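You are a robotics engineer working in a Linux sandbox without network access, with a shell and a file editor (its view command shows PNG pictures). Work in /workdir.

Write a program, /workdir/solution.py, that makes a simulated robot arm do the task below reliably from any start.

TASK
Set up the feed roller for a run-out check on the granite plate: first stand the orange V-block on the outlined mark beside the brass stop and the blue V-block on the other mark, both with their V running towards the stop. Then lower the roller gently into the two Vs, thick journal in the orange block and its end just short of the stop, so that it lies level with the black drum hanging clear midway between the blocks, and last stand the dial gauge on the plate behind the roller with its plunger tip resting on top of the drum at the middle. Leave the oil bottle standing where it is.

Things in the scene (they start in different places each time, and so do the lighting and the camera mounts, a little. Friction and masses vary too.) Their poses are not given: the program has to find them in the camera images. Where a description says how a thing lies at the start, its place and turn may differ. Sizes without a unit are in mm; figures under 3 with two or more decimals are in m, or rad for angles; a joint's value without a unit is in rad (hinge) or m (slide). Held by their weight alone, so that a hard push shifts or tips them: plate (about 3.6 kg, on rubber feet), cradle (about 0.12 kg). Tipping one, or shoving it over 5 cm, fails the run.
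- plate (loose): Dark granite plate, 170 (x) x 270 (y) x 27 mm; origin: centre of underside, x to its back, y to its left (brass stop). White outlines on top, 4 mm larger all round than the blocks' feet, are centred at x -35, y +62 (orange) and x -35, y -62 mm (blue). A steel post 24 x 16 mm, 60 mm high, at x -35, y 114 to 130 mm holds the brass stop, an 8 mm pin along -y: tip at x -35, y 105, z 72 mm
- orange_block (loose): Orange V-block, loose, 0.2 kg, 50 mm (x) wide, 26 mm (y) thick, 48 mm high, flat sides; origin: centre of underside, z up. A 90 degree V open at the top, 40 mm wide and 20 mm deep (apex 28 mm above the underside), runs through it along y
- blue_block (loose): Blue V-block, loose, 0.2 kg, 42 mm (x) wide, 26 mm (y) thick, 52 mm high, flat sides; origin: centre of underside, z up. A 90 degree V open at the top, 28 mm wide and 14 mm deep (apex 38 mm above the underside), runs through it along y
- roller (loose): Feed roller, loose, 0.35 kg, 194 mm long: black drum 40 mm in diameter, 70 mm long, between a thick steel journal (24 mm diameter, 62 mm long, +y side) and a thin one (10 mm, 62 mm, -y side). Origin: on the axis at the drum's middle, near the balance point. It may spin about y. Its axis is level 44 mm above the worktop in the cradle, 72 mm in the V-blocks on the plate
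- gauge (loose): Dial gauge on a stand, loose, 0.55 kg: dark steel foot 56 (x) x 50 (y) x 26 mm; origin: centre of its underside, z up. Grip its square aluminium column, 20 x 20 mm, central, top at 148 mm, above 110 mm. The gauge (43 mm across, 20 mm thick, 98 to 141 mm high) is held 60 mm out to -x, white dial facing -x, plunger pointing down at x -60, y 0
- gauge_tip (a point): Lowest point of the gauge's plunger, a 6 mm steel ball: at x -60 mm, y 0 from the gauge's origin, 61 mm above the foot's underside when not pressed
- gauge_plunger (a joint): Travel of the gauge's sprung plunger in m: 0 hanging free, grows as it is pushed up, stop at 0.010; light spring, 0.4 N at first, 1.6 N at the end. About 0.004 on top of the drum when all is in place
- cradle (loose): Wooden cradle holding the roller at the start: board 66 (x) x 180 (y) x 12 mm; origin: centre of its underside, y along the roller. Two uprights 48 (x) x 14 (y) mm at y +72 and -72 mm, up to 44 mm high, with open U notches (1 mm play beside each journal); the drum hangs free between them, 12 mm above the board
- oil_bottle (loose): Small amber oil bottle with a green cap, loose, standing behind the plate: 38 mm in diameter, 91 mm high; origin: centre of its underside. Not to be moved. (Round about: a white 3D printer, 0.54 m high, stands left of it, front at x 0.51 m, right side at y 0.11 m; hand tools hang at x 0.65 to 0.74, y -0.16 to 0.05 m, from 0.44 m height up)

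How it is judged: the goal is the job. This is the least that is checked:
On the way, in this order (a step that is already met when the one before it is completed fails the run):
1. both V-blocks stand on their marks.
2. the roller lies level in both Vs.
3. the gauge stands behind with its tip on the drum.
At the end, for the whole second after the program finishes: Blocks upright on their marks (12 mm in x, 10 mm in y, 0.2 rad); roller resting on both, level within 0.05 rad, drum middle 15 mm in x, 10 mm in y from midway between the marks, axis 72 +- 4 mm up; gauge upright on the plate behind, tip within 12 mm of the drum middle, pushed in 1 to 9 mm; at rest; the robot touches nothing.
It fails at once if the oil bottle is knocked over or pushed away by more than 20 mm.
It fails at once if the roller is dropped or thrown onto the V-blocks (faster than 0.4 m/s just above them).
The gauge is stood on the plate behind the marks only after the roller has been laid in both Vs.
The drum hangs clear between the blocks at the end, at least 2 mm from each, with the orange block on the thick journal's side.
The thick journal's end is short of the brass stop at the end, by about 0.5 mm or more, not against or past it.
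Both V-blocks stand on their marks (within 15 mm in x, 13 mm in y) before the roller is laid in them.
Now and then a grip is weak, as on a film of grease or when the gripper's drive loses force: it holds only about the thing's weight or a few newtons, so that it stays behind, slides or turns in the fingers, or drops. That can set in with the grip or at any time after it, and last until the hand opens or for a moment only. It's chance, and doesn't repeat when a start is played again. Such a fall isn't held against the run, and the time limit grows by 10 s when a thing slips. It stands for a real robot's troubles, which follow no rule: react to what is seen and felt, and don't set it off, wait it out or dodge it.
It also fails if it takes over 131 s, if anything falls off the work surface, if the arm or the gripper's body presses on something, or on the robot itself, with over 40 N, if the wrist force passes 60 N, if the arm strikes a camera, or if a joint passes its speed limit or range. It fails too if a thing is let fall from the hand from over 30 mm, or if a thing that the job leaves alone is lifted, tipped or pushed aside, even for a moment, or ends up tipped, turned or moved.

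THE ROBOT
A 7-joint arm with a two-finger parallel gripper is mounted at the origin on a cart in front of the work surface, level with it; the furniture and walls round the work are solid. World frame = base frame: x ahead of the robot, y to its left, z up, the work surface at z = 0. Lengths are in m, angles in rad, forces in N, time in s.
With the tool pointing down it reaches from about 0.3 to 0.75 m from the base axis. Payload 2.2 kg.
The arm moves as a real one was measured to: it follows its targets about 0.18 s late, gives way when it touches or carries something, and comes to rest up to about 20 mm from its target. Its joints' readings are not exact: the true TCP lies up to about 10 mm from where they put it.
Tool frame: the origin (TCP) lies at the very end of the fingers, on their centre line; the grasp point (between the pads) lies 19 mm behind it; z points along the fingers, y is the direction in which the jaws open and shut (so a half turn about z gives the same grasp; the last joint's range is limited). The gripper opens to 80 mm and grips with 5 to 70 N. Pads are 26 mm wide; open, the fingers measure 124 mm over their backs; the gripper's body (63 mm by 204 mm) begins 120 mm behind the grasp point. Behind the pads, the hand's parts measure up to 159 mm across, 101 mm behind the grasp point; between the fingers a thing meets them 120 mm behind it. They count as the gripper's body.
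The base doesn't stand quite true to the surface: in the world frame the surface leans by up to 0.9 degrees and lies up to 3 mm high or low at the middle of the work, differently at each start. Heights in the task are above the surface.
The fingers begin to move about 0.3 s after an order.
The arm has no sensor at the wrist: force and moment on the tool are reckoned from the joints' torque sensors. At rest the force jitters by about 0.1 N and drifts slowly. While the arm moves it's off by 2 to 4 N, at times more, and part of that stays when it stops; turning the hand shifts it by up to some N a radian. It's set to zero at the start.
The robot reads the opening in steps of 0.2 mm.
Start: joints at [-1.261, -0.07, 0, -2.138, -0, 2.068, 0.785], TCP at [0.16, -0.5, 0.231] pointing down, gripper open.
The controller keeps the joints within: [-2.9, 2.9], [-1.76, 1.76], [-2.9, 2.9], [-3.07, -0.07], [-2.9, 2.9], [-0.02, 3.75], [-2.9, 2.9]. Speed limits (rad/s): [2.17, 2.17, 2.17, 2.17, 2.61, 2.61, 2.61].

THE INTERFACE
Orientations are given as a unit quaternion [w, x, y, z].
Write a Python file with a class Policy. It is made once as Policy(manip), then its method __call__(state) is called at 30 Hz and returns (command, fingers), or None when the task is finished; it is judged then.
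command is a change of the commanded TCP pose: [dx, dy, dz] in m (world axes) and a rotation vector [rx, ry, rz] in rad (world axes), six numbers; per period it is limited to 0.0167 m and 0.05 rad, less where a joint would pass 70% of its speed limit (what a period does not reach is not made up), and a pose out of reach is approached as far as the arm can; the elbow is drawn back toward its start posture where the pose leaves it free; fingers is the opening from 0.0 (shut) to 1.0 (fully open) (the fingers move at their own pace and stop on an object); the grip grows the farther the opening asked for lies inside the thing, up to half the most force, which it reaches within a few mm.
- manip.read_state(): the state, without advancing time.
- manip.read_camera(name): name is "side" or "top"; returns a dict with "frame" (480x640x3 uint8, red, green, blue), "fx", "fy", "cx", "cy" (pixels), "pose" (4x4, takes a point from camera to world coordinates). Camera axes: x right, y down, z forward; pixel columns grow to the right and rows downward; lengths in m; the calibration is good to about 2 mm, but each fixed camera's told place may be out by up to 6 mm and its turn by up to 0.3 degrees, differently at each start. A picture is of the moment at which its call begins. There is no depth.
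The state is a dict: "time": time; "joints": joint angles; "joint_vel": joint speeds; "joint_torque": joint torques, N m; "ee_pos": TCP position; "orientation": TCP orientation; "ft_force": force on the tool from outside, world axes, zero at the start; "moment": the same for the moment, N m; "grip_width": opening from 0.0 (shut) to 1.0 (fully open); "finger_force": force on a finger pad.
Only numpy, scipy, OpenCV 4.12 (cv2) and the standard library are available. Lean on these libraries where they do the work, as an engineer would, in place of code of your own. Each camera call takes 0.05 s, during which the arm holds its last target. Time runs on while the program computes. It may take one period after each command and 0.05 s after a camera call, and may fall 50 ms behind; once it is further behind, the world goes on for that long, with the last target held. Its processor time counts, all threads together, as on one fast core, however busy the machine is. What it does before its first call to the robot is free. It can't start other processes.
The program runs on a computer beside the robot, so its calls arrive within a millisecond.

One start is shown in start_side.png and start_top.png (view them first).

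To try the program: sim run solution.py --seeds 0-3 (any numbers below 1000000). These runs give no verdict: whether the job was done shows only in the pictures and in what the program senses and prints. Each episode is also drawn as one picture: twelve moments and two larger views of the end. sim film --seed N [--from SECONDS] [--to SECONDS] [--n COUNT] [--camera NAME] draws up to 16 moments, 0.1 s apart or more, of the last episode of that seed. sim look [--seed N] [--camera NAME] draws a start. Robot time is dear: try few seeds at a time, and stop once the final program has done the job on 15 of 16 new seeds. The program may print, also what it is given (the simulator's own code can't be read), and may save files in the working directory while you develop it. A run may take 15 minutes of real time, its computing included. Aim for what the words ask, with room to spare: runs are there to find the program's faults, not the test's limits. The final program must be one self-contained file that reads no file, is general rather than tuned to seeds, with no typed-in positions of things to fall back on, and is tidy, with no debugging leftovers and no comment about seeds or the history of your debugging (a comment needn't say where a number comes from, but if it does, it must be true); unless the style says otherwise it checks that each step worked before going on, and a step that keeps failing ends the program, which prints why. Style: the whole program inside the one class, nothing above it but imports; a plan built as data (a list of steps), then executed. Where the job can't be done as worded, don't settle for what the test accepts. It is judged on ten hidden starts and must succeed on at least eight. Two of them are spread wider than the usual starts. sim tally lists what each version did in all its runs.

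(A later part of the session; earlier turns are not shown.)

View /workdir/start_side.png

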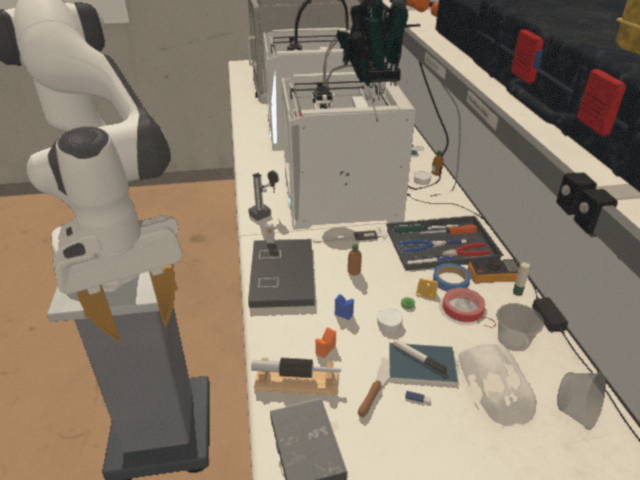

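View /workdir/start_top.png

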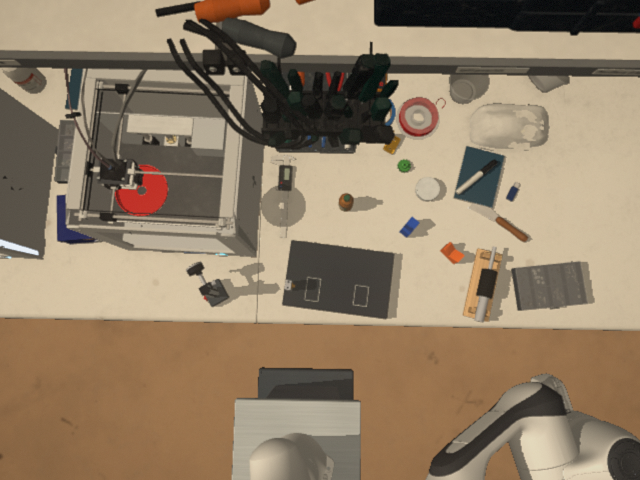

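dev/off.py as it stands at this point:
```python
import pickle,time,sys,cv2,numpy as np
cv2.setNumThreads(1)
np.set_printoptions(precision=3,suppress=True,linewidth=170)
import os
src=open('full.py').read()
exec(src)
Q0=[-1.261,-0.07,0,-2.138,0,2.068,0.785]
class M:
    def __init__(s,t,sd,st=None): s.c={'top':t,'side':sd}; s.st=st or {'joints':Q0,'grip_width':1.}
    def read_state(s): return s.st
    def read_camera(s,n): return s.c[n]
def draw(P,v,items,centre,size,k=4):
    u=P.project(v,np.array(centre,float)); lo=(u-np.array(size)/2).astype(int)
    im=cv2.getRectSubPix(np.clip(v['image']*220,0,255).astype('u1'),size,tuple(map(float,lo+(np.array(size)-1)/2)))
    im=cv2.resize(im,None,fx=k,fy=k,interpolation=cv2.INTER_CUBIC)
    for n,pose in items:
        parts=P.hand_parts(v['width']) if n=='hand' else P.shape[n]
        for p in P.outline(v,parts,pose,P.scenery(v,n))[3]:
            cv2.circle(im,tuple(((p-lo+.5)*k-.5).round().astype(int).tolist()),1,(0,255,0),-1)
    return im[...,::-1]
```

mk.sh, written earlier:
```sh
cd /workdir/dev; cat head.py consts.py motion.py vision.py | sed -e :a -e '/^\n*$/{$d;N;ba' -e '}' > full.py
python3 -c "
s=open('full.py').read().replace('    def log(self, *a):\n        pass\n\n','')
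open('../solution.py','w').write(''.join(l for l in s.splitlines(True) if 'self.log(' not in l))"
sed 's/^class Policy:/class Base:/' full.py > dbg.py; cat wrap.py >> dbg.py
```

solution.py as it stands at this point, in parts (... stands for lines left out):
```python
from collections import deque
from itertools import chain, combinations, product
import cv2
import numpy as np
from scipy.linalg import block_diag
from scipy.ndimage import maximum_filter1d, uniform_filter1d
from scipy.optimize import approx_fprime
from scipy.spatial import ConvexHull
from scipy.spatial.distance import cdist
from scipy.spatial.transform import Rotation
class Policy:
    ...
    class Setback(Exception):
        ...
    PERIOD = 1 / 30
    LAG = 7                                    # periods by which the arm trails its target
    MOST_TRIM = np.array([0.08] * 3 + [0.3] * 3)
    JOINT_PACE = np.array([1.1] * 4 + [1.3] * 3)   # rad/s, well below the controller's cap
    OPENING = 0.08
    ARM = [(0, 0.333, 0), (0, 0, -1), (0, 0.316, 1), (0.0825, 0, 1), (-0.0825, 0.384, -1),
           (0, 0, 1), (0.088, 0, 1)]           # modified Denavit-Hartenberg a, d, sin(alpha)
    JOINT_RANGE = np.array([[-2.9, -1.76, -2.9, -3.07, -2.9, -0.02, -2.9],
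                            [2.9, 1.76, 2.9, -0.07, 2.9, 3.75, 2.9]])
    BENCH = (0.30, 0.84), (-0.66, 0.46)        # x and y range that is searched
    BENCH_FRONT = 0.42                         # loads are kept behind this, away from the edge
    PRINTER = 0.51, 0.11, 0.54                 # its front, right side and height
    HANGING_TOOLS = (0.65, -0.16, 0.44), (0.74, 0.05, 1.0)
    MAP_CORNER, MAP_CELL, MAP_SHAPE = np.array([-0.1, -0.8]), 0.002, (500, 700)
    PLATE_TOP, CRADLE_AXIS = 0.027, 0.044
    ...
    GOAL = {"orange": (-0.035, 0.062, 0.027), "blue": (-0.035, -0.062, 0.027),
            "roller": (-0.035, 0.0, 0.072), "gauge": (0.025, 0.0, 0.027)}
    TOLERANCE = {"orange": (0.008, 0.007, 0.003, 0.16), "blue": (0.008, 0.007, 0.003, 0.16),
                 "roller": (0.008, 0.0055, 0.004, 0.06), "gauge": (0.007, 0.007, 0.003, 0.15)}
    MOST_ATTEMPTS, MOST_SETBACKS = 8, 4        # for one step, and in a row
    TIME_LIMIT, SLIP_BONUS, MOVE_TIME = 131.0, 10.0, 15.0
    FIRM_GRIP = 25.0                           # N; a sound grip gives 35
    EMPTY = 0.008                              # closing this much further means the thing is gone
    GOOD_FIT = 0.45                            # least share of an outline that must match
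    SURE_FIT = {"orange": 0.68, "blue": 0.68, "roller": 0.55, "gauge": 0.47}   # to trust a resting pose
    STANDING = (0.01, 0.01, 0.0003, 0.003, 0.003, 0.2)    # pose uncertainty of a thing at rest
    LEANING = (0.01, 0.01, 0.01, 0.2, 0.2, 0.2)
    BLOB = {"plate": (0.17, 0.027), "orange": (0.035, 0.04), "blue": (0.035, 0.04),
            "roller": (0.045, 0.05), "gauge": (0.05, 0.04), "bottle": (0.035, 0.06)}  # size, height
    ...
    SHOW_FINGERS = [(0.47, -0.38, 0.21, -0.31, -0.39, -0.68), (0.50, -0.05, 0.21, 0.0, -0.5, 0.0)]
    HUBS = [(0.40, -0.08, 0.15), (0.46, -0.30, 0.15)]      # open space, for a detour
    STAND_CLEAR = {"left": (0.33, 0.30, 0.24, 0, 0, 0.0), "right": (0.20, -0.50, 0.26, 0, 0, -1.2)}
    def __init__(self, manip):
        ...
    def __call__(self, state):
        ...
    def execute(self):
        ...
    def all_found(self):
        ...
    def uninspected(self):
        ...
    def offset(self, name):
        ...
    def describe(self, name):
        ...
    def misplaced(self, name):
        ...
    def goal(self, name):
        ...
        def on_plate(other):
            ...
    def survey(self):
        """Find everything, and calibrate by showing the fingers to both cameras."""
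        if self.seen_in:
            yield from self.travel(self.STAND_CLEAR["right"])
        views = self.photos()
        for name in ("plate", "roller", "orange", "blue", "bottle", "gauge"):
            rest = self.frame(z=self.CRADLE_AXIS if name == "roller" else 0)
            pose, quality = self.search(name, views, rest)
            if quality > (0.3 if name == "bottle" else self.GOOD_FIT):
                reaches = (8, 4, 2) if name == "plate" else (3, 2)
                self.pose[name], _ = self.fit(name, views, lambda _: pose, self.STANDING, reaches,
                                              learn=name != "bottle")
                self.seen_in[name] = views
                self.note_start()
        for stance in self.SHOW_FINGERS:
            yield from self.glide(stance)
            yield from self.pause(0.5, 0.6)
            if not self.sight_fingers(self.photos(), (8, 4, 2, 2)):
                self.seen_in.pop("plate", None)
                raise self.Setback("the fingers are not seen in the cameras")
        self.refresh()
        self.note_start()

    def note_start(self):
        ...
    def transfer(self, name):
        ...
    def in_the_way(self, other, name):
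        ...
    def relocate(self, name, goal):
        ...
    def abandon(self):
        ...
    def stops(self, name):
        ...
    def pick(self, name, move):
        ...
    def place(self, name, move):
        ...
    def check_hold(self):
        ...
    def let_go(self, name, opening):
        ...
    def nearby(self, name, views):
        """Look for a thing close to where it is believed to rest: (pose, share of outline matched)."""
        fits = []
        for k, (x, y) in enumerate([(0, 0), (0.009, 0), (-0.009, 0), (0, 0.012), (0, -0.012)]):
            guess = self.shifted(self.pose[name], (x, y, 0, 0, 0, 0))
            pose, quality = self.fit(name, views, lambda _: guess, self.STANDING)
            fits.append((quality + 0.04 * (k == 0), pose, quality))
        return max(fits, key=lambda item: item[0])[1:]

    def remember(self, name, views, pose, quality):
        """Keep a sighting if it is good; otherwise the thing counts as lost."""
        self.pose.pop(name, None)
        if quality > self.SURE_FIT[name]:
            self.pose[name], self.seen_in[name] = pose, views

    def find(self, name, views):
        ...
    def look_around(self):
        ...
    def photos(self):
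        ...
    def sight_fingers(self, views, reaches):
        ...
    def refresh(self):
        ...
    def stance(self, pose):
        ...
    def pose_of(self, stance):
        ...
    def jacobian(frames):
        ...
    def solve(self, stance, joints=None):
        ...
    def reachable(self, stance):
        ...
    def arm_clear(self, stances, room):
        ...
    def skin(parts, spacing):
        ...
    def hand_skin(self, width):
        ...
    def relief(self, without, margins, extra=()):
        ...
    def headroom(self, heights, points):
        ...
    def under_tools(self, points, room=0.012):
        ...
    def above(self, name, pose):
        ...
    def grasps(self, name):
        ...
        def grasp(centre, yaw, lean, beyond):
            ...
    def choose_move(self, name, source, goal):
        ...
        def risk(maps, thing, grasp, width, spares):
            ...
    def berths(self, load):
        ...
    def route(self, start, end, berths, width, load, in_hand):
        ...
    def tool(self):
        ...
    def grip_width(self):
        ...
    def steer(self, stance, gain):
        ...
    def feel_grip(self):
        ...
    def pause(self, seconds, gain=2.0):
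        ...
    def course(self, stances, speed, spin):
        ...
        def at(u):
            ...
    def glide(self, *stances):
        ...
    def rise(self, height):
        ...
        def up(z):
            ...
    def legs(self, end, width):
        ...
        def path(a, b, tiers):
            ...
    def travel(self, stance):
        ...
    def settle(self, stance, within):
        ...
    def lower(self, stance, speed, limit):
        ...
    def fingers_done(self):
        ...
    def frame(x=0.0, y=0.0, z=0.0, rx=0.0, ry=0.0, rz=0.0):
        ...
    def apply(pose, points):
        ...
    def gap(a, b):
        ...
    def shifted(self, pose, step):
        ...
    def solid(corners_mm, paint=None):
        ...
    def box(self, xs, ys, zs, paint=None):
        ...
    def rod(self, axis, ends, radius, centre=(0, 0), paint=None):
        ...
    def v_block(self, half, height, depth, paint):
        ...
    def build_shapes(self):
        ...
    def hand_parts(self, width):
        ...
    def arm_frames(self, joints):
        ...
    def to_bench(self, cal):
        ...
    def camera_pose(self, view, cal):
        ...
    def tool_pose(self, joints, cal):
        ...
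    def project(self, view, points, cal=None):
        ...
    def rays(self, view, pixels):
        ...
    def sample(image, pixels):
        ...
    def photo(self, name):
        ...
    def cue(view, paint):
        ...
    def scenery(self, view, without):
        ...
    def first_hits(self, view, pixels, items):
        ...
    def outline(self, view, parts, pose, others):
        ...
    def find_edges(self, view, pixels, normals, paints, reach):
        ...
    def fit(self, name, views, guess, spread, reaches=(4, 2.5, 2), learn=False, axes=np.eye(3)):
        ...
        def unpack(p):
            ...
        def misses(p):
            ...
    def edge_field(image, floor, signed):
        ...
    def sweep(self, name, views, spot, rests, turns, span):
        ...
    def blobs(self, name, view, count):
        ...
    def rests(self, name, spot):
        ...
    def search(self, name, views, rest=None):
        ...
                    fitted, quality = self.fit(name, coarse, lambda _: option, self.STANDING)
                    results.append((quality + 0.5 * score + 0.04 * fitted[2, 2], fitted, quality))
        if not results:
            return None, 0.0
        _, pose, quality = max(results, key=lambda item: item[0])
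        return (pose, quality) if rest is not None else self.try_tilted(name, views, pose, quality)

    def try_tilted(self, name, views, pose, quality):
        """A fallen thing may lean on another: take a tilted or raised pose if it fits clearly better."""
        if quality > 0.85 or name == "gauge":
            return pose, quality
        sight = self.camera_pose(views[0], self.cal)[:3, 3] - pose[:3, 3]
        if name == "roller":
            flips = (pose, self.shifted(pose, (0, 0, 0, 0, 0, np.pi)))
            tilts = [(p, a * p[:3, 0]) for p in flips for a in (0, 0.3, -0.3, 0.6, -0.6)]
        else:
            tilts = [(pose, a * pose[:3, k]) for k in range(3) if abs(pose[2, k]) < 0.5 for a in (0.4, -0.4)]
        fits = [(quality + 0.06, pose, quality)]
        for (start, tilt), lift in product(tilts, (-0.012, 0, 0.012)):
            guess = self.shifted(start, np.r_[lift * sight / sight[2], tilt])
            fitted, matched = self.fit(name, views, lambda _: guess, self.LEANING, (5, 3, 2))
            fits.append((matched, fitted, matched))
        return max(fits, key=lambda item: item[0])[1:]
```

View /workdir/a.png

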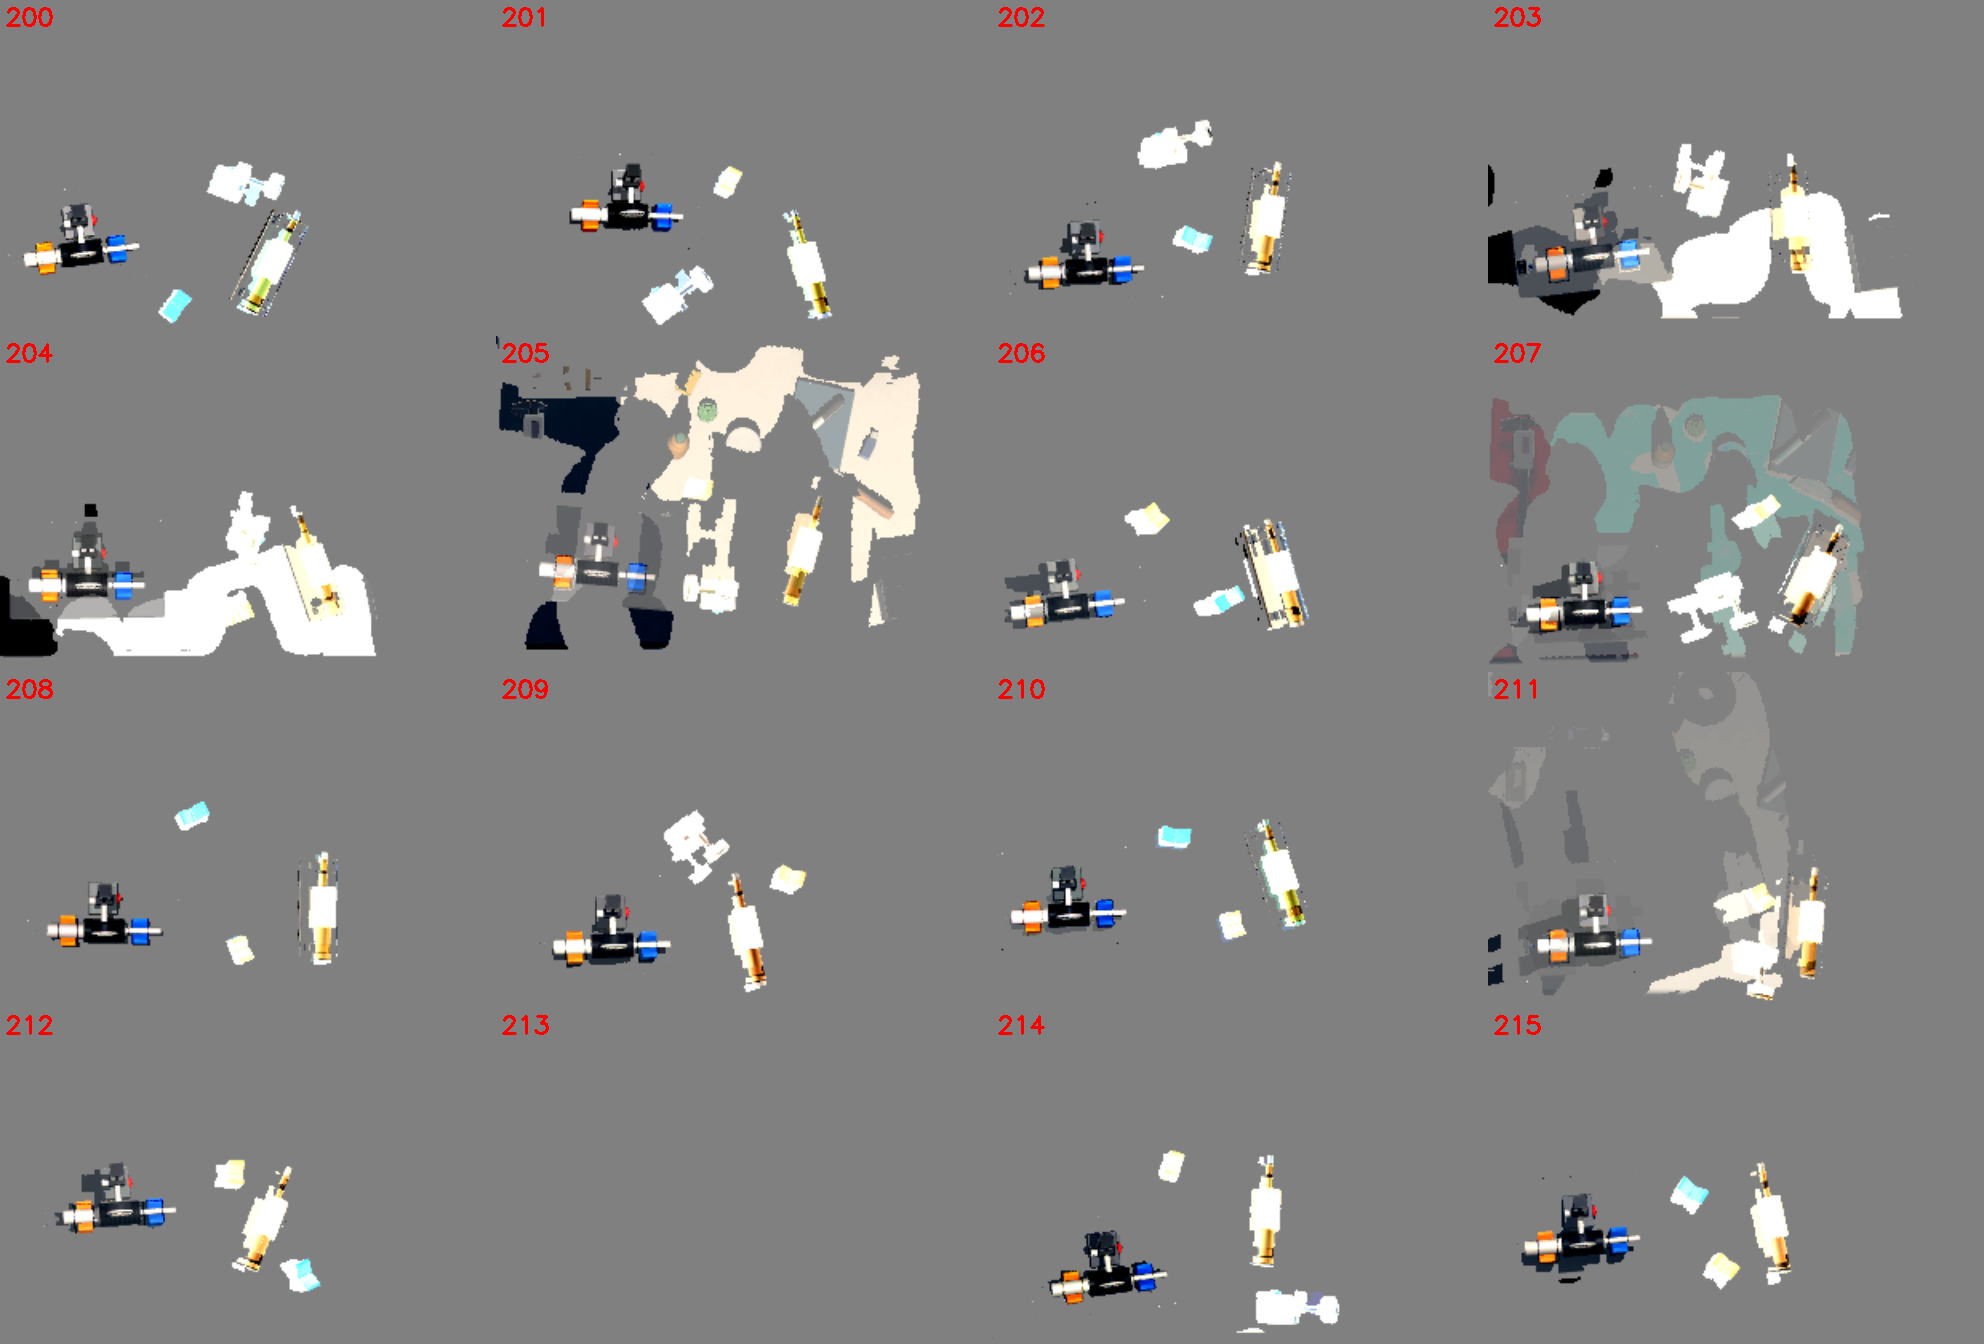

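```bash
cd /workdir && python3 - <<'E'
import ast,re
src=open('solution.py').read();t=ast.parse(src)
for f in ast.walk(t):
    if isinstance(f,ast.FunctionDef):
        st={n.id for n in ast.walk(f) if isinstance(n,ast.Name) and isinstance(n.ctx,ast.Store)}|{a.arg for a in f.args.args}
        ld={n.id for n in ast.walk(f) if isinstance(n,ast.Name) and isinstance(n.ctx,ast.Load)}
        if st-ld-{'_','self'}: print(f.name,f.lineno,st-ld-{'_','self'})
        if len(re.findall(r'\b%s\b'%f.name,src))<2: print('unused def',f.name)
for n in set(re.findall(r'\b[A-Z][A-Z_]{2,}\b',src))|set(re.findall(r'self\.(\w+)',src))|{a.asname or a.name for i in t.body if isinstance(i,(ast.Import,ast.ImportFrom)) for a in i.names}:
    if len(re.findall(r'\b%s\b'%n,src))<2: print('once',n)
E
sed -n 428,835p solution.py
```

```text
unused def __init__
unused def __call__
sight_fingers 413 {'before'}
once INTER_LINEAR
once TM_CCORR
once BORDER_REPLICATE
once MORPH_ELLIPSE
    # ------------------------------------------------------------------ planning

    def stance(self, pose):
        """A tool pose as (x, y, z, lean about x, lean about y, yaw), the yaw unwrapped so that
        the last joint is as near to the middle of its range as can be."""
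        axis = np.cross((0, 0, -1), pose[:3, 2])
        lean = axis / (np.linalg.norm(axis) + 1e-12) * np.arccos(np.clip(-pose[2, 2], -1, 1))
        upright = self.frame(0, 0, 0, *-lean) @ pose
        middle = np.arctan2(pose[1, 3], pose[0, 3]) + np.pi / 4
        yaw = middle + (np.arctan2(upright[1, 0], upright[0, 0]) - middle + np.pi) % (2 * np.pi) - np.pi
        return np.r_[pose[:3, 3], lean[:2], yaw]

    def pose_of(self, stance):
        return self.frame(*stance[:5]) @ self.frame(rz=stance[5]) @ self.down

    @staticmethod
    def jacobian(frames):
        frames = np.array(frames)
        axes, origins = frames[:7, :3, 2], frames[:7, :3, 3]
        return np.c_[np.cross(axes, frames[-1, :3, 3] - origins), axes].T

    def solve(self, stance, joints=None):
        """Joint angles for a stance, with the elbow drawn to its start posture, and the error left."""
        goal, bearing = self.pose_of(stance), np.arctan2(stance[1], stance[0])
        rounds = 16 if joints is None else 4
        if joints is None:
            joints = np.array([bearing, 0.1, 0, -2.3, 0, 2.4, bearing + np.pi / 4 - stance[5]])
        for k in range(rounds):
            frames = self.arm_frames(joints)
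            miss, jacobian = self.gap(goal, frames[-1]), self.jacobian(frames)
            pull = 0.5 * (self.posture - joints) * (k < rounds - 3) * (0, 0, 1, 0, 0, 0, 0)
            joints = joints + np.clip(pull + np.linalg.pinv(jacobian) @ (miss - jacobian @ pull), -0.4, 0.4)
        return joints, np.abs(miss).max()

    def reachable(self, stance):
        joints, miss = self.solve(stance)
        low, high = self.JOINT_RANGE
        margin = (0.1, 0.1, 0.1, 0.06, 0.1, 0.1, 0.3)
        return miss < 0.002 and np.all((joints > low + margin) & (joints < high - margin))

    def arm_clear(self, stances, room):
        """Whether wrist and forearm stay clear of the printer and the hanging tools at all the stances."""
        front, right, top = self.PRINTER
        joints = None
        for stance in stances:
            joints, _ = self.solve(stance, joints)
            frames = self.arm_frames(joints)
            points = np.vstack([self.apply(frames[i], skin) for i, skin in self.link_skin.items()])
            x, y, z = points.T
            if self.under_tools(points, room) or np.any(
                    (x > front - room / 2) & (y > right - room / 2) & (z < top + room)):
                return False
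        return True

    @staticmethod
    def skin(parts, spacing):
        """Points along the edges and face diagonals of convex parts."""
        points = []
        for part in parts:
            for face in part["corners"][ConvexHull(part["corners"]).simplices]:
                for a, b in combinations(face, 2):
                    points.append(np.linspace(a, b, int(np.linalg.norm(a - b) / spacing) + 2))
        points = np.vstack(points)
        return points[np.unique(np.round(points / 0.005), axis=0, return_index=True)[1]]

    def hand_skin(self, width):
        """Points on the fingers, the palm and the wrist, in the tool frame."""
        return np.vstack([self.body_skin] + [self.finger_skin[s] + (0, s * width / 2, 0) for s in (-1, 1)])

    def relief(self, without, margins, extra=()):
        """Height maps of the bench, with the things on it widened by each of the margins."""
        heights = np.zeros(self.MAP_SHAPE, np.float32)
        front, right, top = self.PRINTER
        tops = [(top, np.array([(x, y) for x in (front - 0.005, 1.0) for y in (right - 0.005, 1.0)]))]
        placed = [(pose, part) for name, pose in self.pose.items() if name != without
                  for part in self.shape[name]]
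        if "bottle" in self.pose:
            placed.append((self.pose["bottle"], self.bottle_berth))
        for pose, part in placed + list(extra):
            corners = self.apply(pose, part["corners"])
            tops.append((corners[:, 2].max(), corners[:, :2]))
        for top, corners in sorted(tops, key=lambda item: item[0]):
            cells = np.round((corners - self.MAP_CORNER) / self.MAP_CELL).astype(np.int32)
            cv2.fillConvexPoly(heights, cv2.convexHull(cells[:, ::-1].copy()), float(top))
        sizes = [2 * round(margin / self.MAP_CELL) + 1 for margin in margins]
        return [cv2.dilate(heights, cv2.getStructuringElement(cv2.MORPH_ELLIPSE, (n, n))) for n in sizes]

    def headroom(self, heights, points):
        """How far each point lies above a height map."""
        cells = np.round((points[..., :2] - self.MAP_CORNER) / self.MAP_CELL).astype(int)
        cells = np.clip(cells, 0, np.array(self.MAP_SHAPE) - 1)
        return points[..., 2] - heights[cells[..., 0], cells[..., 1]]

    def under_tools(self, points, room=0.012):
        """Whether any of the points comes close to the hanging tools."""
        low, high = np.array(self.HANGING_TOOLS)
        points = points[points[..., 2] > low[2] - room / 2]
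        return np.all((points > low - room) & (points < high + room), axis=1).any()

    def above(self, name, pose):
        """The height at which the fingertips are clear of a thing."""
        return self.apply(pose, self.thing_skin[name])[:, 2].max() + (0.018 if name == "gauge" else 0.035)

    def grasps(self, name):
        """Ways to hold a thing: (tool pose in the thing's frame, width between the pads, dislike)."""
        def grasp(centre, yaw, lean, beyond):
            return self.frame(z=centre, rz=yaw) @ self.frame(ry=lean) @ self.down @ self.frame(z=beyond)

        yaws, leans = np.arange(4) * np.pi / 2, np.radians([0, 15, -15, 30, -30, 45, -45])
        if name == "roller":
            return [(self.frame(y=along) @ grasp(0, yaw, 0, beyond), 0.040, dislike + 250 * abs(along))
                    for yaw in yaws[1::2] for beyond, dislike in ((0.019, 0), (0.013, 1))
                    for along in (0, 0.02, -0.02)]
        if name == "gauge":
            return [(grasp(0.133, yaw, lean, 0.016 - 0.007 * abs(lean)), 0.020, 3 * abs(lean))
                    for yaw, lean in product(yaws, np.r_[leans[:5], 0.66, -0.66])]
        widths = [0.026, 0.050 if name == "orange" else 0.042] * 2
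        holds = [(centre, lean, 0.016 - 0.005 * abs(lean), 4 * abs(lean) + dislike)
                 for lean in leans for centre, dislike in ((0.028, 0), (0.035, 0.7))]
        holds += [(0.026, lean, beyond, 7 - 100 * beyond) for lean in np.radians([45, -45, 135, -135])
                  for beyond in (0.008, -0.002)]
        return [(grasp(centre, yaw, lean, beyond), width, dislike)
                for (yaw, width), (centre, lean, beyond, dislike) in product(zip(yaws, widths), holds)]

    def choose_move(self, name, source, goal):
        """The grasp that leaves the hand the most room at both ends and allows a low carry, or None."""
        margins = (0.002, 0.004, 0.006, 0.010, 0.016)
        risks = (12, 5, 2, 0.8, 0)
        overhang = self.shape[name][2:5] if name == "gauge" else []
        at_start = self.relief(name, margins, [(source, part) for part in overhang])
        at_goal = self.relief(name, margins) if overhang else at_start

        def risk(maps, thing, grasp, width, spares):
            """Cost of holding the thing at a pose and of rising from there, and the opening to use."""
            pose = thing @ grasp
            retreat = (0, 0, self.above(name, thing) - pose[2, 3])
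            options = [(np.inf, width)]
            for spare, dislike in spares if pose[2, 2] < -0.6 else ():
                opening = min(width + spare, self.OPENING)
                points = self.apply(pose, self.hand_skin(opening))
                if not self.under_tools(points + retreat):
                    options += [(r + dislike, opening) for r, m in zip(risks, maps)
                                if self.headroom(m, points).min() > 0.003]
            return min(options)

        spins, goals = [0.0], [goal]
        if name == "roller":
            spins = np.arctan2(source[2, 0], source[2, 2]) + np.radians([0, 10, -10, 20, -20, 30, -30])
        elif name != "gauge":
            goals.append(goal @ self.frame(rz=np.pi))
        moves = []
        for (grasp, width, dislike), spin in product(self.grasps(name), spins):
            pick = self.frame(ry=spin) @ grasp
            roll = abs((source @ pick)[2, 1])
            if name != "roller" and roll > 0.3:
                continue
            spares = (0.022 + 0.03 * roll, 0), (0.012 + 0.03 * roll, 1.5)
            cost, opening = risk(at_start, source, pick, width, spares)
            for end in goals if np.isfinite(cost) else ():
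                end_cost, release = risk(at_goal, end, grasp, width, ((0.018, 0), (0.009, 0.5)))
                if np.isfinite(end_cost):
                    ends = self.stance(source @ pick), self.stance(end @ grasp)
                    turning = abs(ends[0][5] - self.target[5]) + 2 * abs(ends[1][5] - ends[0][5])
                    moves.append({"cost": cost + end_cost + dislike + 3 * roll + 0.15 * turning,
                                  "ends": ends, "pick": pick, "place": grasp, "goal": end,
                                  "width": width, "open": opening, "release": release})
        best, least, routed = None, np.inf, 0
        berths = self.berths(name)[:2]
        for move in sorted(moves, key=lambda m: m["cost"])[:40]:
            if routed == 4 or move["cost"] >= least:
                break
            retreats = [[end, np.r_[end[:2], self.above(name, pose), end[3:]]]
                        for end, pose in zip(move["ends"], (source, goal))]
            if all(self.reachable(stances[0]) and self.arm_clear(stances, 0.016) for stances in retreats):
                length, path = self.route(*move["ends"], berths, move["width"], name, np.linalg.inv(move["pick"]))
                routed += path is not None
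                if move["cost"] + 2 * length < least:
                    best, least = move, move["cost"] + 2 * length
        return best

    def berths(self, load):
        """Ever tighter limits for travelling: height maps for midway and for the ends, and the
        room left to the hanging tools. The maps' floor, the plate's height, clears low clutter."""
        wide, close, tight = (np.maximum(heights, self.PLATE_TOP + 0.003)
                              for heights in self.relief(load, (0.018, 0.008, 0.002)))
        return [(wide, close, 0.012), (close, tight, 0.012), (tight, tight, 0.002)]

    def route(self, start, end, berths, width, load, in_hand):
        """The cost and stances of a short, low arch from above start to above end."""
        points = self.hand_skin(width)
        if load:
            points = np.vstack([points, self.apply(in_hand, self.thing_skin[load])])
        share = np.linspace(0, 1, 41)[:, None]
        for midway, at_ends, room in berths:
            options = []
            for first, last in ((0, 1), (0, 0.45), (0.55, 1), (0.25, 0.7)):
                u = np.clip((share - first) / (last - first), 0, 1)
                angles = start[3:] + (u + u * u * (3 - 2 * u)) / 2 * (end[3:] - start[3:])
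                turned = np.array([self.apply(self.pose_of(np.r_[0, 0, 0, a]), points) for a in angles])
                for pull in [(dx, 0) for dx in (0, -0.08, 0.08, -0.18, 0.18, 0.3)] + [(0, -0.14), (0, 0.14)]:
                    path = start[:2] + share * (end[:2] - start[:2]) + 2 * share * (1 - share) * pull
                    radius = np.linalg.norm(path, axis=1)
                    ends = radius[[0, -1]]
                    if radius.min() < min(0.34, *ends) - 0.005 or radius.max() > max(0.78, *ends):
                        continue
                    swept = turned + np.c_[path, np.zeros(len(path))][:, None]
                    near = np.linalg.norm(path[:, None] - path[[0, -1]], axis=2).min(1) < 0.04
                    need = np.empty(len(path))
                    need[near] = -self.headroom(at_ends, swept[near]).min(1)
                    need[~near] = -self.headroom(midway, swept[~near]).min(1)
                    need += 0.013
                    need = np.maximum(need, start[2] + share[:, 0] * (end[2] + 0.015 - start[2]))
                    arch = np.minimum(np.maximum.accumulate(need), np.maximum.accumulate(need[::-1])[::-1])
                    height = uniform_filter1d(maximum_filter1d(arch, 11), 9, mode="nearest")
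                    swept[..., 2] += height[:, None]
                    if height.max() > 0.33 or self.under_tools(swept, room):
                        continue
                    cost = np.linalg.norm(np.diff(path, axis=0), axis=1).sum() + 0.15 * (1 - last + first)
                    cost += 1.5 * height.max()
                    if load:
                        cost += 4 * height.mean() + 30 * np.maximum(self.BENCH_FRONT - path[:, 0], 0).mean()
                    options.append((cost, np.c_[path, height, angles]))
            for cost, stances in sorted(options, key=lambda option: option[0])[:12]:
                if self.arm_clear(stances[::4], room):
                    return cost, stances
        return np.inf, None

    # -------------------------------------------------------------------- motion

    def tool(self):
        return self.tool_pose(np.array(self.state["joints"]), self.cal)

    def grip_width(self):
        return self.state["grip_width"] * self.OPENING

    def steer(self, stance, gain):
        """One period's command. Feedback on the joint readings removes the error that friction
        and load leave; it is measured against the earlier target that the arm is now following."""
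        if self.held:
            self.feel_grip()
        self.target = np.array(stance, float)
        wanted, tool = self.pose_of(self.target), self.tool()
        self.trail.append(wanted)
        miss = self.gap(self.trail[0], tool)
        self.trim = np.clip(self.trim + gain * self.PERIOD * miss, -self.MOST_TRIM, self.MOST_TRIM)
        reading_error = self.gap(self.arm_frames(self.state["joints"])[-1], tool)
        command = self.gap(self.shifted(wanted, reading_error + self.trim + 0.4 * miss), self.sent)
        command /= max(1, np.linalg.norm(command[:3]) / 0.016, np.linalg.norm(command[3:]) / 0.049)
        self.sent = self.shifted(self.sent, command)
        return command

    def feel_grip(self):
        """The pads give a little, so a thing that shifts between them changes the opening."""
        width = self.grip_width()
        if width < self.held_width - self.EMPTY:
            raise self.Setback(f"the {self.held} slipped out of the fingers")
        firm = self.state["finger_force"] > self.FIRM_GRIP
        if abs(width - self.held_width) > 0.0012 or self.was_firm and not firm:
            self.slipped = True
        self.was_firm = firm

    def pause(self, seconds, gain=2.0):
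        for _ in range(round(seconds / self.PERIOD)):
            yield self.steer(self.target, gain)

    def course(self, stances, speed, spin):
        """Targets, one per period, that lead smoothly from the present one through the stances.
        The pace drops wherever a joint would otherwise have to turn fast."""
        path = np.vstack([self.target, *stances])
        steps = np.diff(path, axis=0)
        clock = np.r_[0, np.cumsum(1e-6 + np.maximum(np.linalg.norm(steps[:, :3], axis=1) / speed,
                                                     np.linalg.norm(steps[:, 3:], axis=1) / spin))]

        def at(u):
            return np.array([np.interp(clock[-1] * u * u * (3 - 2 * u), clock, column) for column in path.T])

        u, stride = 0.0, min(1.0, self.PERIOD / max(1.5 * clock[-1], 1.4 * np.sqrt(clock[-1])))
        while u < 1:
            twist = self.gap(self.pose_of(at(min(u + stride, 1))), self.pose_of(at(u))) / self.PERIOD
            ahead = self.state["joints"] + 0.15 * np.asarray(self.state["joint_vel"])
            rates = np.linalg.pinv(self.jacobian(self.arm_frames(ahead))) @ twist
            u = min(u + stride / np.clip(np.abs(rates / self.JOINT_PACE).max(), 1, 6), 1)
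            yield at(u)

    def glide(self, *stances):
        """Move through the stances; stops short if the thing in the hand is felt to slip."""
        for stance in self.course(stances, *((0.2, 0.9) if self.held else (0.3, 1.1))):
            yield self.steer(stance, 1.0)
            if self.held and self.slipped:
                return

    def rise(self, height):
        """Go straight up to a height, slowly while the fingers are still among things."""
        def up(z):
            return np.r_[self.target[:2], max(z, self.target[2]), self.target[3:]]

        slow_end = height if height < self.target[2] + 0.05 else self.target[2] + 0.035
        for stance in self.course([up(slow_end)], 0.06, 1.0):
            yield self.steer(stance, 2.5)
            if self.held and self.slipped:
                return
        yield from self.glide(up(height))

    def legs(self, end, width):
        """Paths from the present target to above a stance: direct, or else by way of a hub."""
        berths = self.berths(self.held)

        def path(a, b, tiers):
            return self.route(a, b, tiers, width, self.held, self.in_hand)[1]

        for tiers in (berths[:2], berths[2:]):
            if (direct := path(self.target, end, tiers)) is not None:
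                return [direct]
            for hub, yaw in product(self.HUBS, (self.target[5], end[5])):
                first = path(self.target, np.r_[hub, 0, 0, yaw], tiers)
                if first is not None and (second := path(first[-1], end, tiers)) is not None:
                    return [first, second]
        raise self.Setback("there is no free way for the hand")

    def travel(self, stance):
        """Rise, cross over everything in the way, and stop above the stance."""
        for path in self.legs(np.array(stance, float), max(self.opening, self.grip_width())):
            yield from self.rise(path[0, 2])
            yield from self.pause(0.15)
            if not (self.held and self.slipped):
                yield from self.glide(*path[1:])
            if self.held and self.slipped:
                return

    def settle(self, stance, within):
        """Go to a nearby stance and wait until the tool is really there; the longer that takes,
        the more error is accepted. Returns False if the tool stays well off."""
        for step in self.course([stance], 0.1, 0.6):
            yield self.steer(step, 3.0)
        for allowed in np.r_[np.full(25, within), np.linspace(within, 0.005, 50)]:
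            miss = self.gap(self.pose_of(stance), self.tool())
            if np.linalg.norm(miss[:3]) < allowed and np.linalg.norm(miss[3:]) < 10 * allowed:
                return True
            yield self.steer(stance, 3.5)
        return False

    def lower(self, stance, speed, limit):
        """Go down to a stance; stop and return True once the upward force has grown by the limit."""
        unloaded = np.mean(self.forces, axis=0)[2]
        for step in chain(self.course([stance], speed, 0.5), [stance] * self.LAG):
            yield self.steer(step, 2.0)
            if np.mean(list(self.forces)[-3:], axis=0)[2] - unloaded > limit:
                self.target[2] = self.tool()[2, 3]
                self.trail.clear()
                return True
        return False

    def fingers_done(self):
        """Hold still until the fingers have stopped."""
        widths = deque(maxlen=5)
        yield from self.pause(0.35, 0)
        for _ in range(45):
            widths.append(self.grip_width())
            if len(widths) == widths.maxlen and np.ptp(widths) < 0.0005:
                return
            yield self.steer(self.target, 0)

    # ------------------------------------------------------------------ geometry

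    @staticmethod
    def frame(x=0.0, y=0.0, z=0.0, rx=0.0, ry=0.0, rz=0.0):
        """4x4 pose from a shift and a rotation vector."""
        pose = np.eye(4)
        pose[:3, :3] = cv2.Rodrigues(np.array([rx, ry, rz], float))[0]
        pose[:3, 3] = x, y, z
        return pose

    @staticmethod
    def apply(pose, points):
        return points @ pose[:3, :3].T + pose[:3, 3]

    @staticmethod
    def gap(a, b):
        """Shift and rotation vector, in world axes, that take pose b to pose a."""
        turn = Rotation.from_matrix(a[:3, :3] @ b[:3, :3].T).as_rotvec()
        return np.r_[a[:3, 3] - b[:3, 3], turn]

    def shifted(self, pose, step):
        """The pose moved by a shift and turned about its own origin, in world axes."""
        out = self.frame(*step)
        out[:3, :3] = out[:3, :3] @ pose[:3, :3]
        out[:3, 3] += pose[:3, 3]
        return out

    @staticmethod
    def solid(corners_mm, paint=None):
        """A convex part. Its paint names the colour cue by which its outline is found."""
        corners = np.array(corners_mm, float) / 1000
        planes = np.unique(ConvexHull(corners).equations.round(7), axis=0)
        return {"corners": corners, "planes": planes, "paint": paint}

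    def box(self, xs, ys, zs, paint=None):
        return self.solid([(x, y, z) for x in xs for y in ys for z in zs], paint)

    def rod(self, axis, ends, radius, centre=(0, 0), paint=None):
        """A cylinder along one axis; centre gives its other two coordinates."""
        angles = np.arange(16) * np.pi / 8
        ring = 1.01 * radius * np.c_[np.cos(angles), np.sin(angles)] + centre
        return self.solid(np.vstack([np.insert(ring, axis, e, axis=1) for e in ends]), paint)

    def v_block(self, half, height, depth, paint):
        side = [(0, 0), (half, 0), (half, height), (depth, height), (0, height - depth)]
        return [self.solid([(s * x, y, z) for x, z in side for y in (-13, 13)], paint)
```

```bash
cd /workdir/dev && grep -n "before" head.py consts.py motion.py vision.py; cat ed.py; cat > t11.py <<'E'
from off import *
import glob
S=pickle.load(open('../data/starts.pkl','rb'))+[pickle.load(open(f,'rb')) for f in sorted(glob.glob('../data/start_*'))]
for i,s in enumerate(S):
    P=Policy(M(*s));P(dict(joints=np.array(Q0),grip_width=1.,ft_force=np.zeros(3),time=0,joint_vel=np.zeros(7)))
    V=P.seen_in['roller'];r=P.pose['roller'];f=P.shifted(r,(0,0,0,0,0,np.pi))
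    g=np.moveaxis(np.mgrid[-.009:.0091:.003,.04:.081:.005,0:1],0,-1)[:,:,0]
    print(i,'yaw %.2f'%np.arctan2(r[1,0],r[0,0]),np.array([P.sample(P.cue(v,'brown'),P.project(v,P.apply(p,g))).mean() for v in V for p in (r,f)]))
E
OMP_NUM_THREADS=1 python3 t11.py
```

```text
consts.py:204:        before = self.pose[name]
consts.py:212:            if name in self.pose and np.all(np.abs(self.gap(self.pose[name], before)) < [0.004] * 3 + [0.1] * 3):
consts.py:397:        before = self.tool()
consts.py:400:        self.log("fingers", quality, self.gap(self.tool(), before) * 1000)
def sub(s,a,b):
    assert a in s,a
    return s.replace(a,b)
def between(s,a,b,new):
    i=s.index(a);j=s.index(b,i);return s[:i]+new+s[j:]
0 yaw 1.56 [0.003 0.186 0.001 0.114]
1 yaw 1.36 [0.009 0.207 0.002 0.124]
2 yaw 1.05 [0.004 0.191 0.001 0.12 ]
3 yaw 1.60 [0.005 0.192 0.    0.092]
4 yaw 1.46 [0.16  0.326 0.035 0.131]
5 yaw 1.49 [0.128 0.28  0.012 0.133]
6 yaw 1.72 [0.222 0.369 0.102 0.193]
7 yaw 1.53 [0.113 0.323 0.028 0.158]
8 yaw 1.61 [0.186 0.356 0.038 0.142]
9 yaw 1.52 [0.076 0.301 0.014 0.119]
10 yaw 1.50 [0.002 0.21  0.    0.06 ]
11 yaw 1.44 [0.001 0.181 0.    0.08 ]
12 yaw 1.60 [0.054 0.291 0.001 0.119]
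13 yaw 1.18 [0.002 0.195 0.    0.066]
14 yaw 1.18 [0.003 0.158 0.    0.095]
15 yaw 1.78 [0.135 0.29  0.05  0.159]
16 yaw 0.86 [0.042 0.213 0.    0.096]
17 yaw 1.50 [0.183 0.297 0.051 0.101]
18 yaw 1.08 [0.002 0.181 0.    0.099]
19 yaw 1.14 [0.043 0.252 0.    0.063]
20 yaw 1.65 [0.02  0.227 0.001 0.118]
21 yaw 1.54 [0.003 0.146 0.    0.063]
22 yaw 1.00 [0.165 0.305 0.024 0.108]
23 yaw 1.11 [0.002 0.176 0.    0.103]
24 yaw 1.41 [0.008 0.25  0.001 0.145]
25 yaw -1.67 [0.273 0.083 0.097 0.002]
```

```bash
cd /workdir/dev && cp ../solution.py v12.py && python3 - <<'E'
from ed import *
s=open('consts.py').read()
s=sub(s,"        before = self.tool()\n","")
s=sub(s,', quality, self.gap(self.tool(), before) * 1000)',', quality)')
s=sub(s,'''                reaches = (8, 4, 2) if name == "plate" else (3, 2)
''','''                if name == "roller":
                    pose = self.right_way_round(pose, views)
                reaches = (8, 4, 2) if name == "plate" else (3, 2)
''')
open('consts.py','w').write(s)
s=open('vision.py').read()
s=sub(s,"    def try_tilted(",'''    def right_way_round(self, pose, views):
        """The roller's pose in the cradle, or its half turn: the thick journal hides more of the wood."""
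        patch = np.moveaxis(np.mgrid[-0.009:0.01:0.003, 0.04:0.081:0.005, 0:1], 0, -1)[:, :, 0]

        def wood(option):
            return sum(self.sample(self.cue(view, "brown"), self.project(view, self.apply(option, patch))).mean()
                       for view in views)

        return min(pose, self.shifted(pose, (0, 0, 0, 0, 0, np.pi)), key=wood)

    def try_tilted(''')
open('vision.py','w').write(s)
E
sh mk.sh; diff v12.py ../solution.py; OMP_NUM_THREADS=1 python3 t11.py | awk '{print $1,$3}' | tr '\n' ';'; awk 'length>120' ../solution.py; cd .. ; sim run solution.py --seeds 300-307 > final_c.log 2>&1; grep -v drawn final_c.log
```

```text
178a179,180
>                 if name == "roller":
>                     pose = self.right_way_round(pose, views)
415d416
<         before = self.tool()
1198a1200,1209
> 
>     def right_way_round(self, pose, views):
>         """The roller's pose in the cradle, or its half turn: the thick journal hides more of the wood."""
>         patch = np.moveaxis(np.mgrid[-0.009:0.01:0.003, 0.04:0.081:0.005, 0:1], 0, -1)[:, :, 0]
> 
>         def wood(option):
>             return sum(self.sample(self.cue(view, "brown"), self.project(view, self.apply(option, patch))).mean()
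>                        for view in views)
> 
>         return min(pose, self.shifted(pose, (0, 0, 0, 0, 0, np.pi)), key=wood)
0 1.56;1 1.36;2 1.05;3 1.60;4 1.46;5 1.49;6 1.72;7 1.53;8 1.61;9 1.52;10 1.50;11 1.44;12 1.60;13 1.18;14 1.18;15 1.78;16 0.86;17 1.50;18 1.08;19 1.14;20 1.65;21 1.54;22 1.00;23 1.11;24 1.41;25 1.48;seed 300: ran (77.39 s, 3.73 s of it while the program computed)
  peaks (forces smoothed over 0.04 s; joint_speed as a share of its limit): {'wrist_N': 7.48, 'joint_speed': 0.51}
  printed:
    Done: orange off by 0.2, -2.2, 0.5 mm and 0.01 rad; blue off by -0.0, -2.6, -0.3 mm and 0.01 rad; roller off by -1.0, -1.1, -0.1 mm and 0.00 rad; gauge off by -0.9, -3.8, -0.1 mm and 0.01 rad.
seed 301: ran (75.71 s, 3.71 s of it while the program computed)
  peaks (forces smoothed over 0.04 s; joint_speed as a share of its limit): {'wrist_N': 7.61, 'joint_speed': 0.57}
  printed:
    Done: orange off by 0.5, 2.0, -0.1 mm and 0.01 rad; blue off by 1.8, 0.5, -0.5 mm and 0.01 rad; roller off by -0.5, 1.1, -0.2 mm and 0.01 rad; gauge off by 3.5, -1.3, -0.1 mm and 0.01 rad.
seed 302: ran (84.7 s, 4.28 s of it while the program computed)
  peaks (forces smoothed over 0.04 s; joint_speed as a share of its limit): {'wrist_N': 7.72, 'joint_speed': 0.52}
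  printed:
    66 s: going on to stand the gauge: the gauge slipped as it was lifted.
    Done: orange off by 0.3, -1.4, 0.2 mm and 0.01 rad; blue off by -0.3, -1.6, -0.5 mm and 0.01 rad; roller off by -0.4, -1.4, -0.2 mm and 0.01 rad; gauge off by -0.2, -2.1, -0.1 mm and 0.01 rad.
seed 303: ran (78.74 s, 3.48 s of it while the program computed)
  peaks (forces smoothed over 0.04 s; joint_speed as a share of its limit): {'wrist_N': 5.91, 'joint_speed': 0.48}
  printed:
    Done: orange off by -0.3, 1.1, 0.6 mm and 0.01 rad; blue off by -1.3, 0.3, -0.2 mm and 0.01 rad; roller off by -0.3, -0.4, 0.1 mm and 0.00 rad; gauge off by 0.6, 1.7, 0.0 mm and 0.01 rad.
seed 304: ran (81.18 s, 3.61 s of it while the program computed)
  peaks (forces smoothed over 0.04 s; joint_speed as a share of its limit): {'wrist_N': 8.43, 'joint_speed': 0.51}
  printed:
    Done: orange off by 0.6, -1.2, 0.5 mm and 0.02 rad; blue off by 0.3, -0.5, -0.6 mm and 0.01 rad; roller off by -0.6, -1.0, -0.1 mm and 0.01 rad; gauge off by 2.5, 1.9, -0.0 mm and 0.02 rad.
seed 305: ran (90.33 s, 4.66 s of it while the program computed)
  peaks (forces smoothed over 0.04 s; joint_speed as a share of its limit): {'wrist_N': 7.5, 'joint_speed': 0.46}
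  printed:
    14 s: going on to stand the orange block: the orange slipped as it was lifted.
    37 s: going on to stand the blue block: the blue slipped as it was lifted.
    Done: orange off by -0.2, -0.1, 0.2 mm and 0.00 rad; blue off by -0.6, 0.0, -0.1 mm and 0.01 rad; roller off by 0.1, -0.9, -0.0 mm and 0.00 rad; gauge off by 2.4, -1.2, 0.0 mm and 0.01 rad.
seed 306: ran (95.17 s, 5.27 s of it while the program computed)
  peaks (forces smoothed over 0.04 s; joint_speed as a share of its limit): {'wrist_N': 7.0, 'joint_speed': 0.49}
  printed:
    6 s: going on to survey the bench: not seen: roller.
    Done: orange off by 4.1, 1.6, 0.3 mm and 0.01 rad; blue off by 0.1, -2.2, -0.3 mm and 0.00 rad; roller off by -0.8, 0.9, -0.0 mm and 0.00 rad; gauge off by 2.2, 0.3, 0.1 mm and 0.00 rad.
seed 307: ran (97.78 s, 4.72 s of it while the program computed)
  peaks (forces smoothed over 0.04 s; joint_speed as a share of its limit): {'wrist_N': 8.42, 'joint_speed': 0.53}
  printed:
    32 s: going on to stand the blue block: the blue slipped as it was lifted.
    73 s: going on to stand the gauge: the gauge slipped as it was lifted.
    Done: orange off by 1.0, 2.3, 0.3 mm and 0.01 rad; blue off by -0.3, 5.1, -0.2 mm and 0.01 rad; roller off by -0.6, 3.2, -0.1 mm and 0.00 rad; gauge off by -0.3, 2.8, -0.1 mm and 0.01 rad.
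8 run
```

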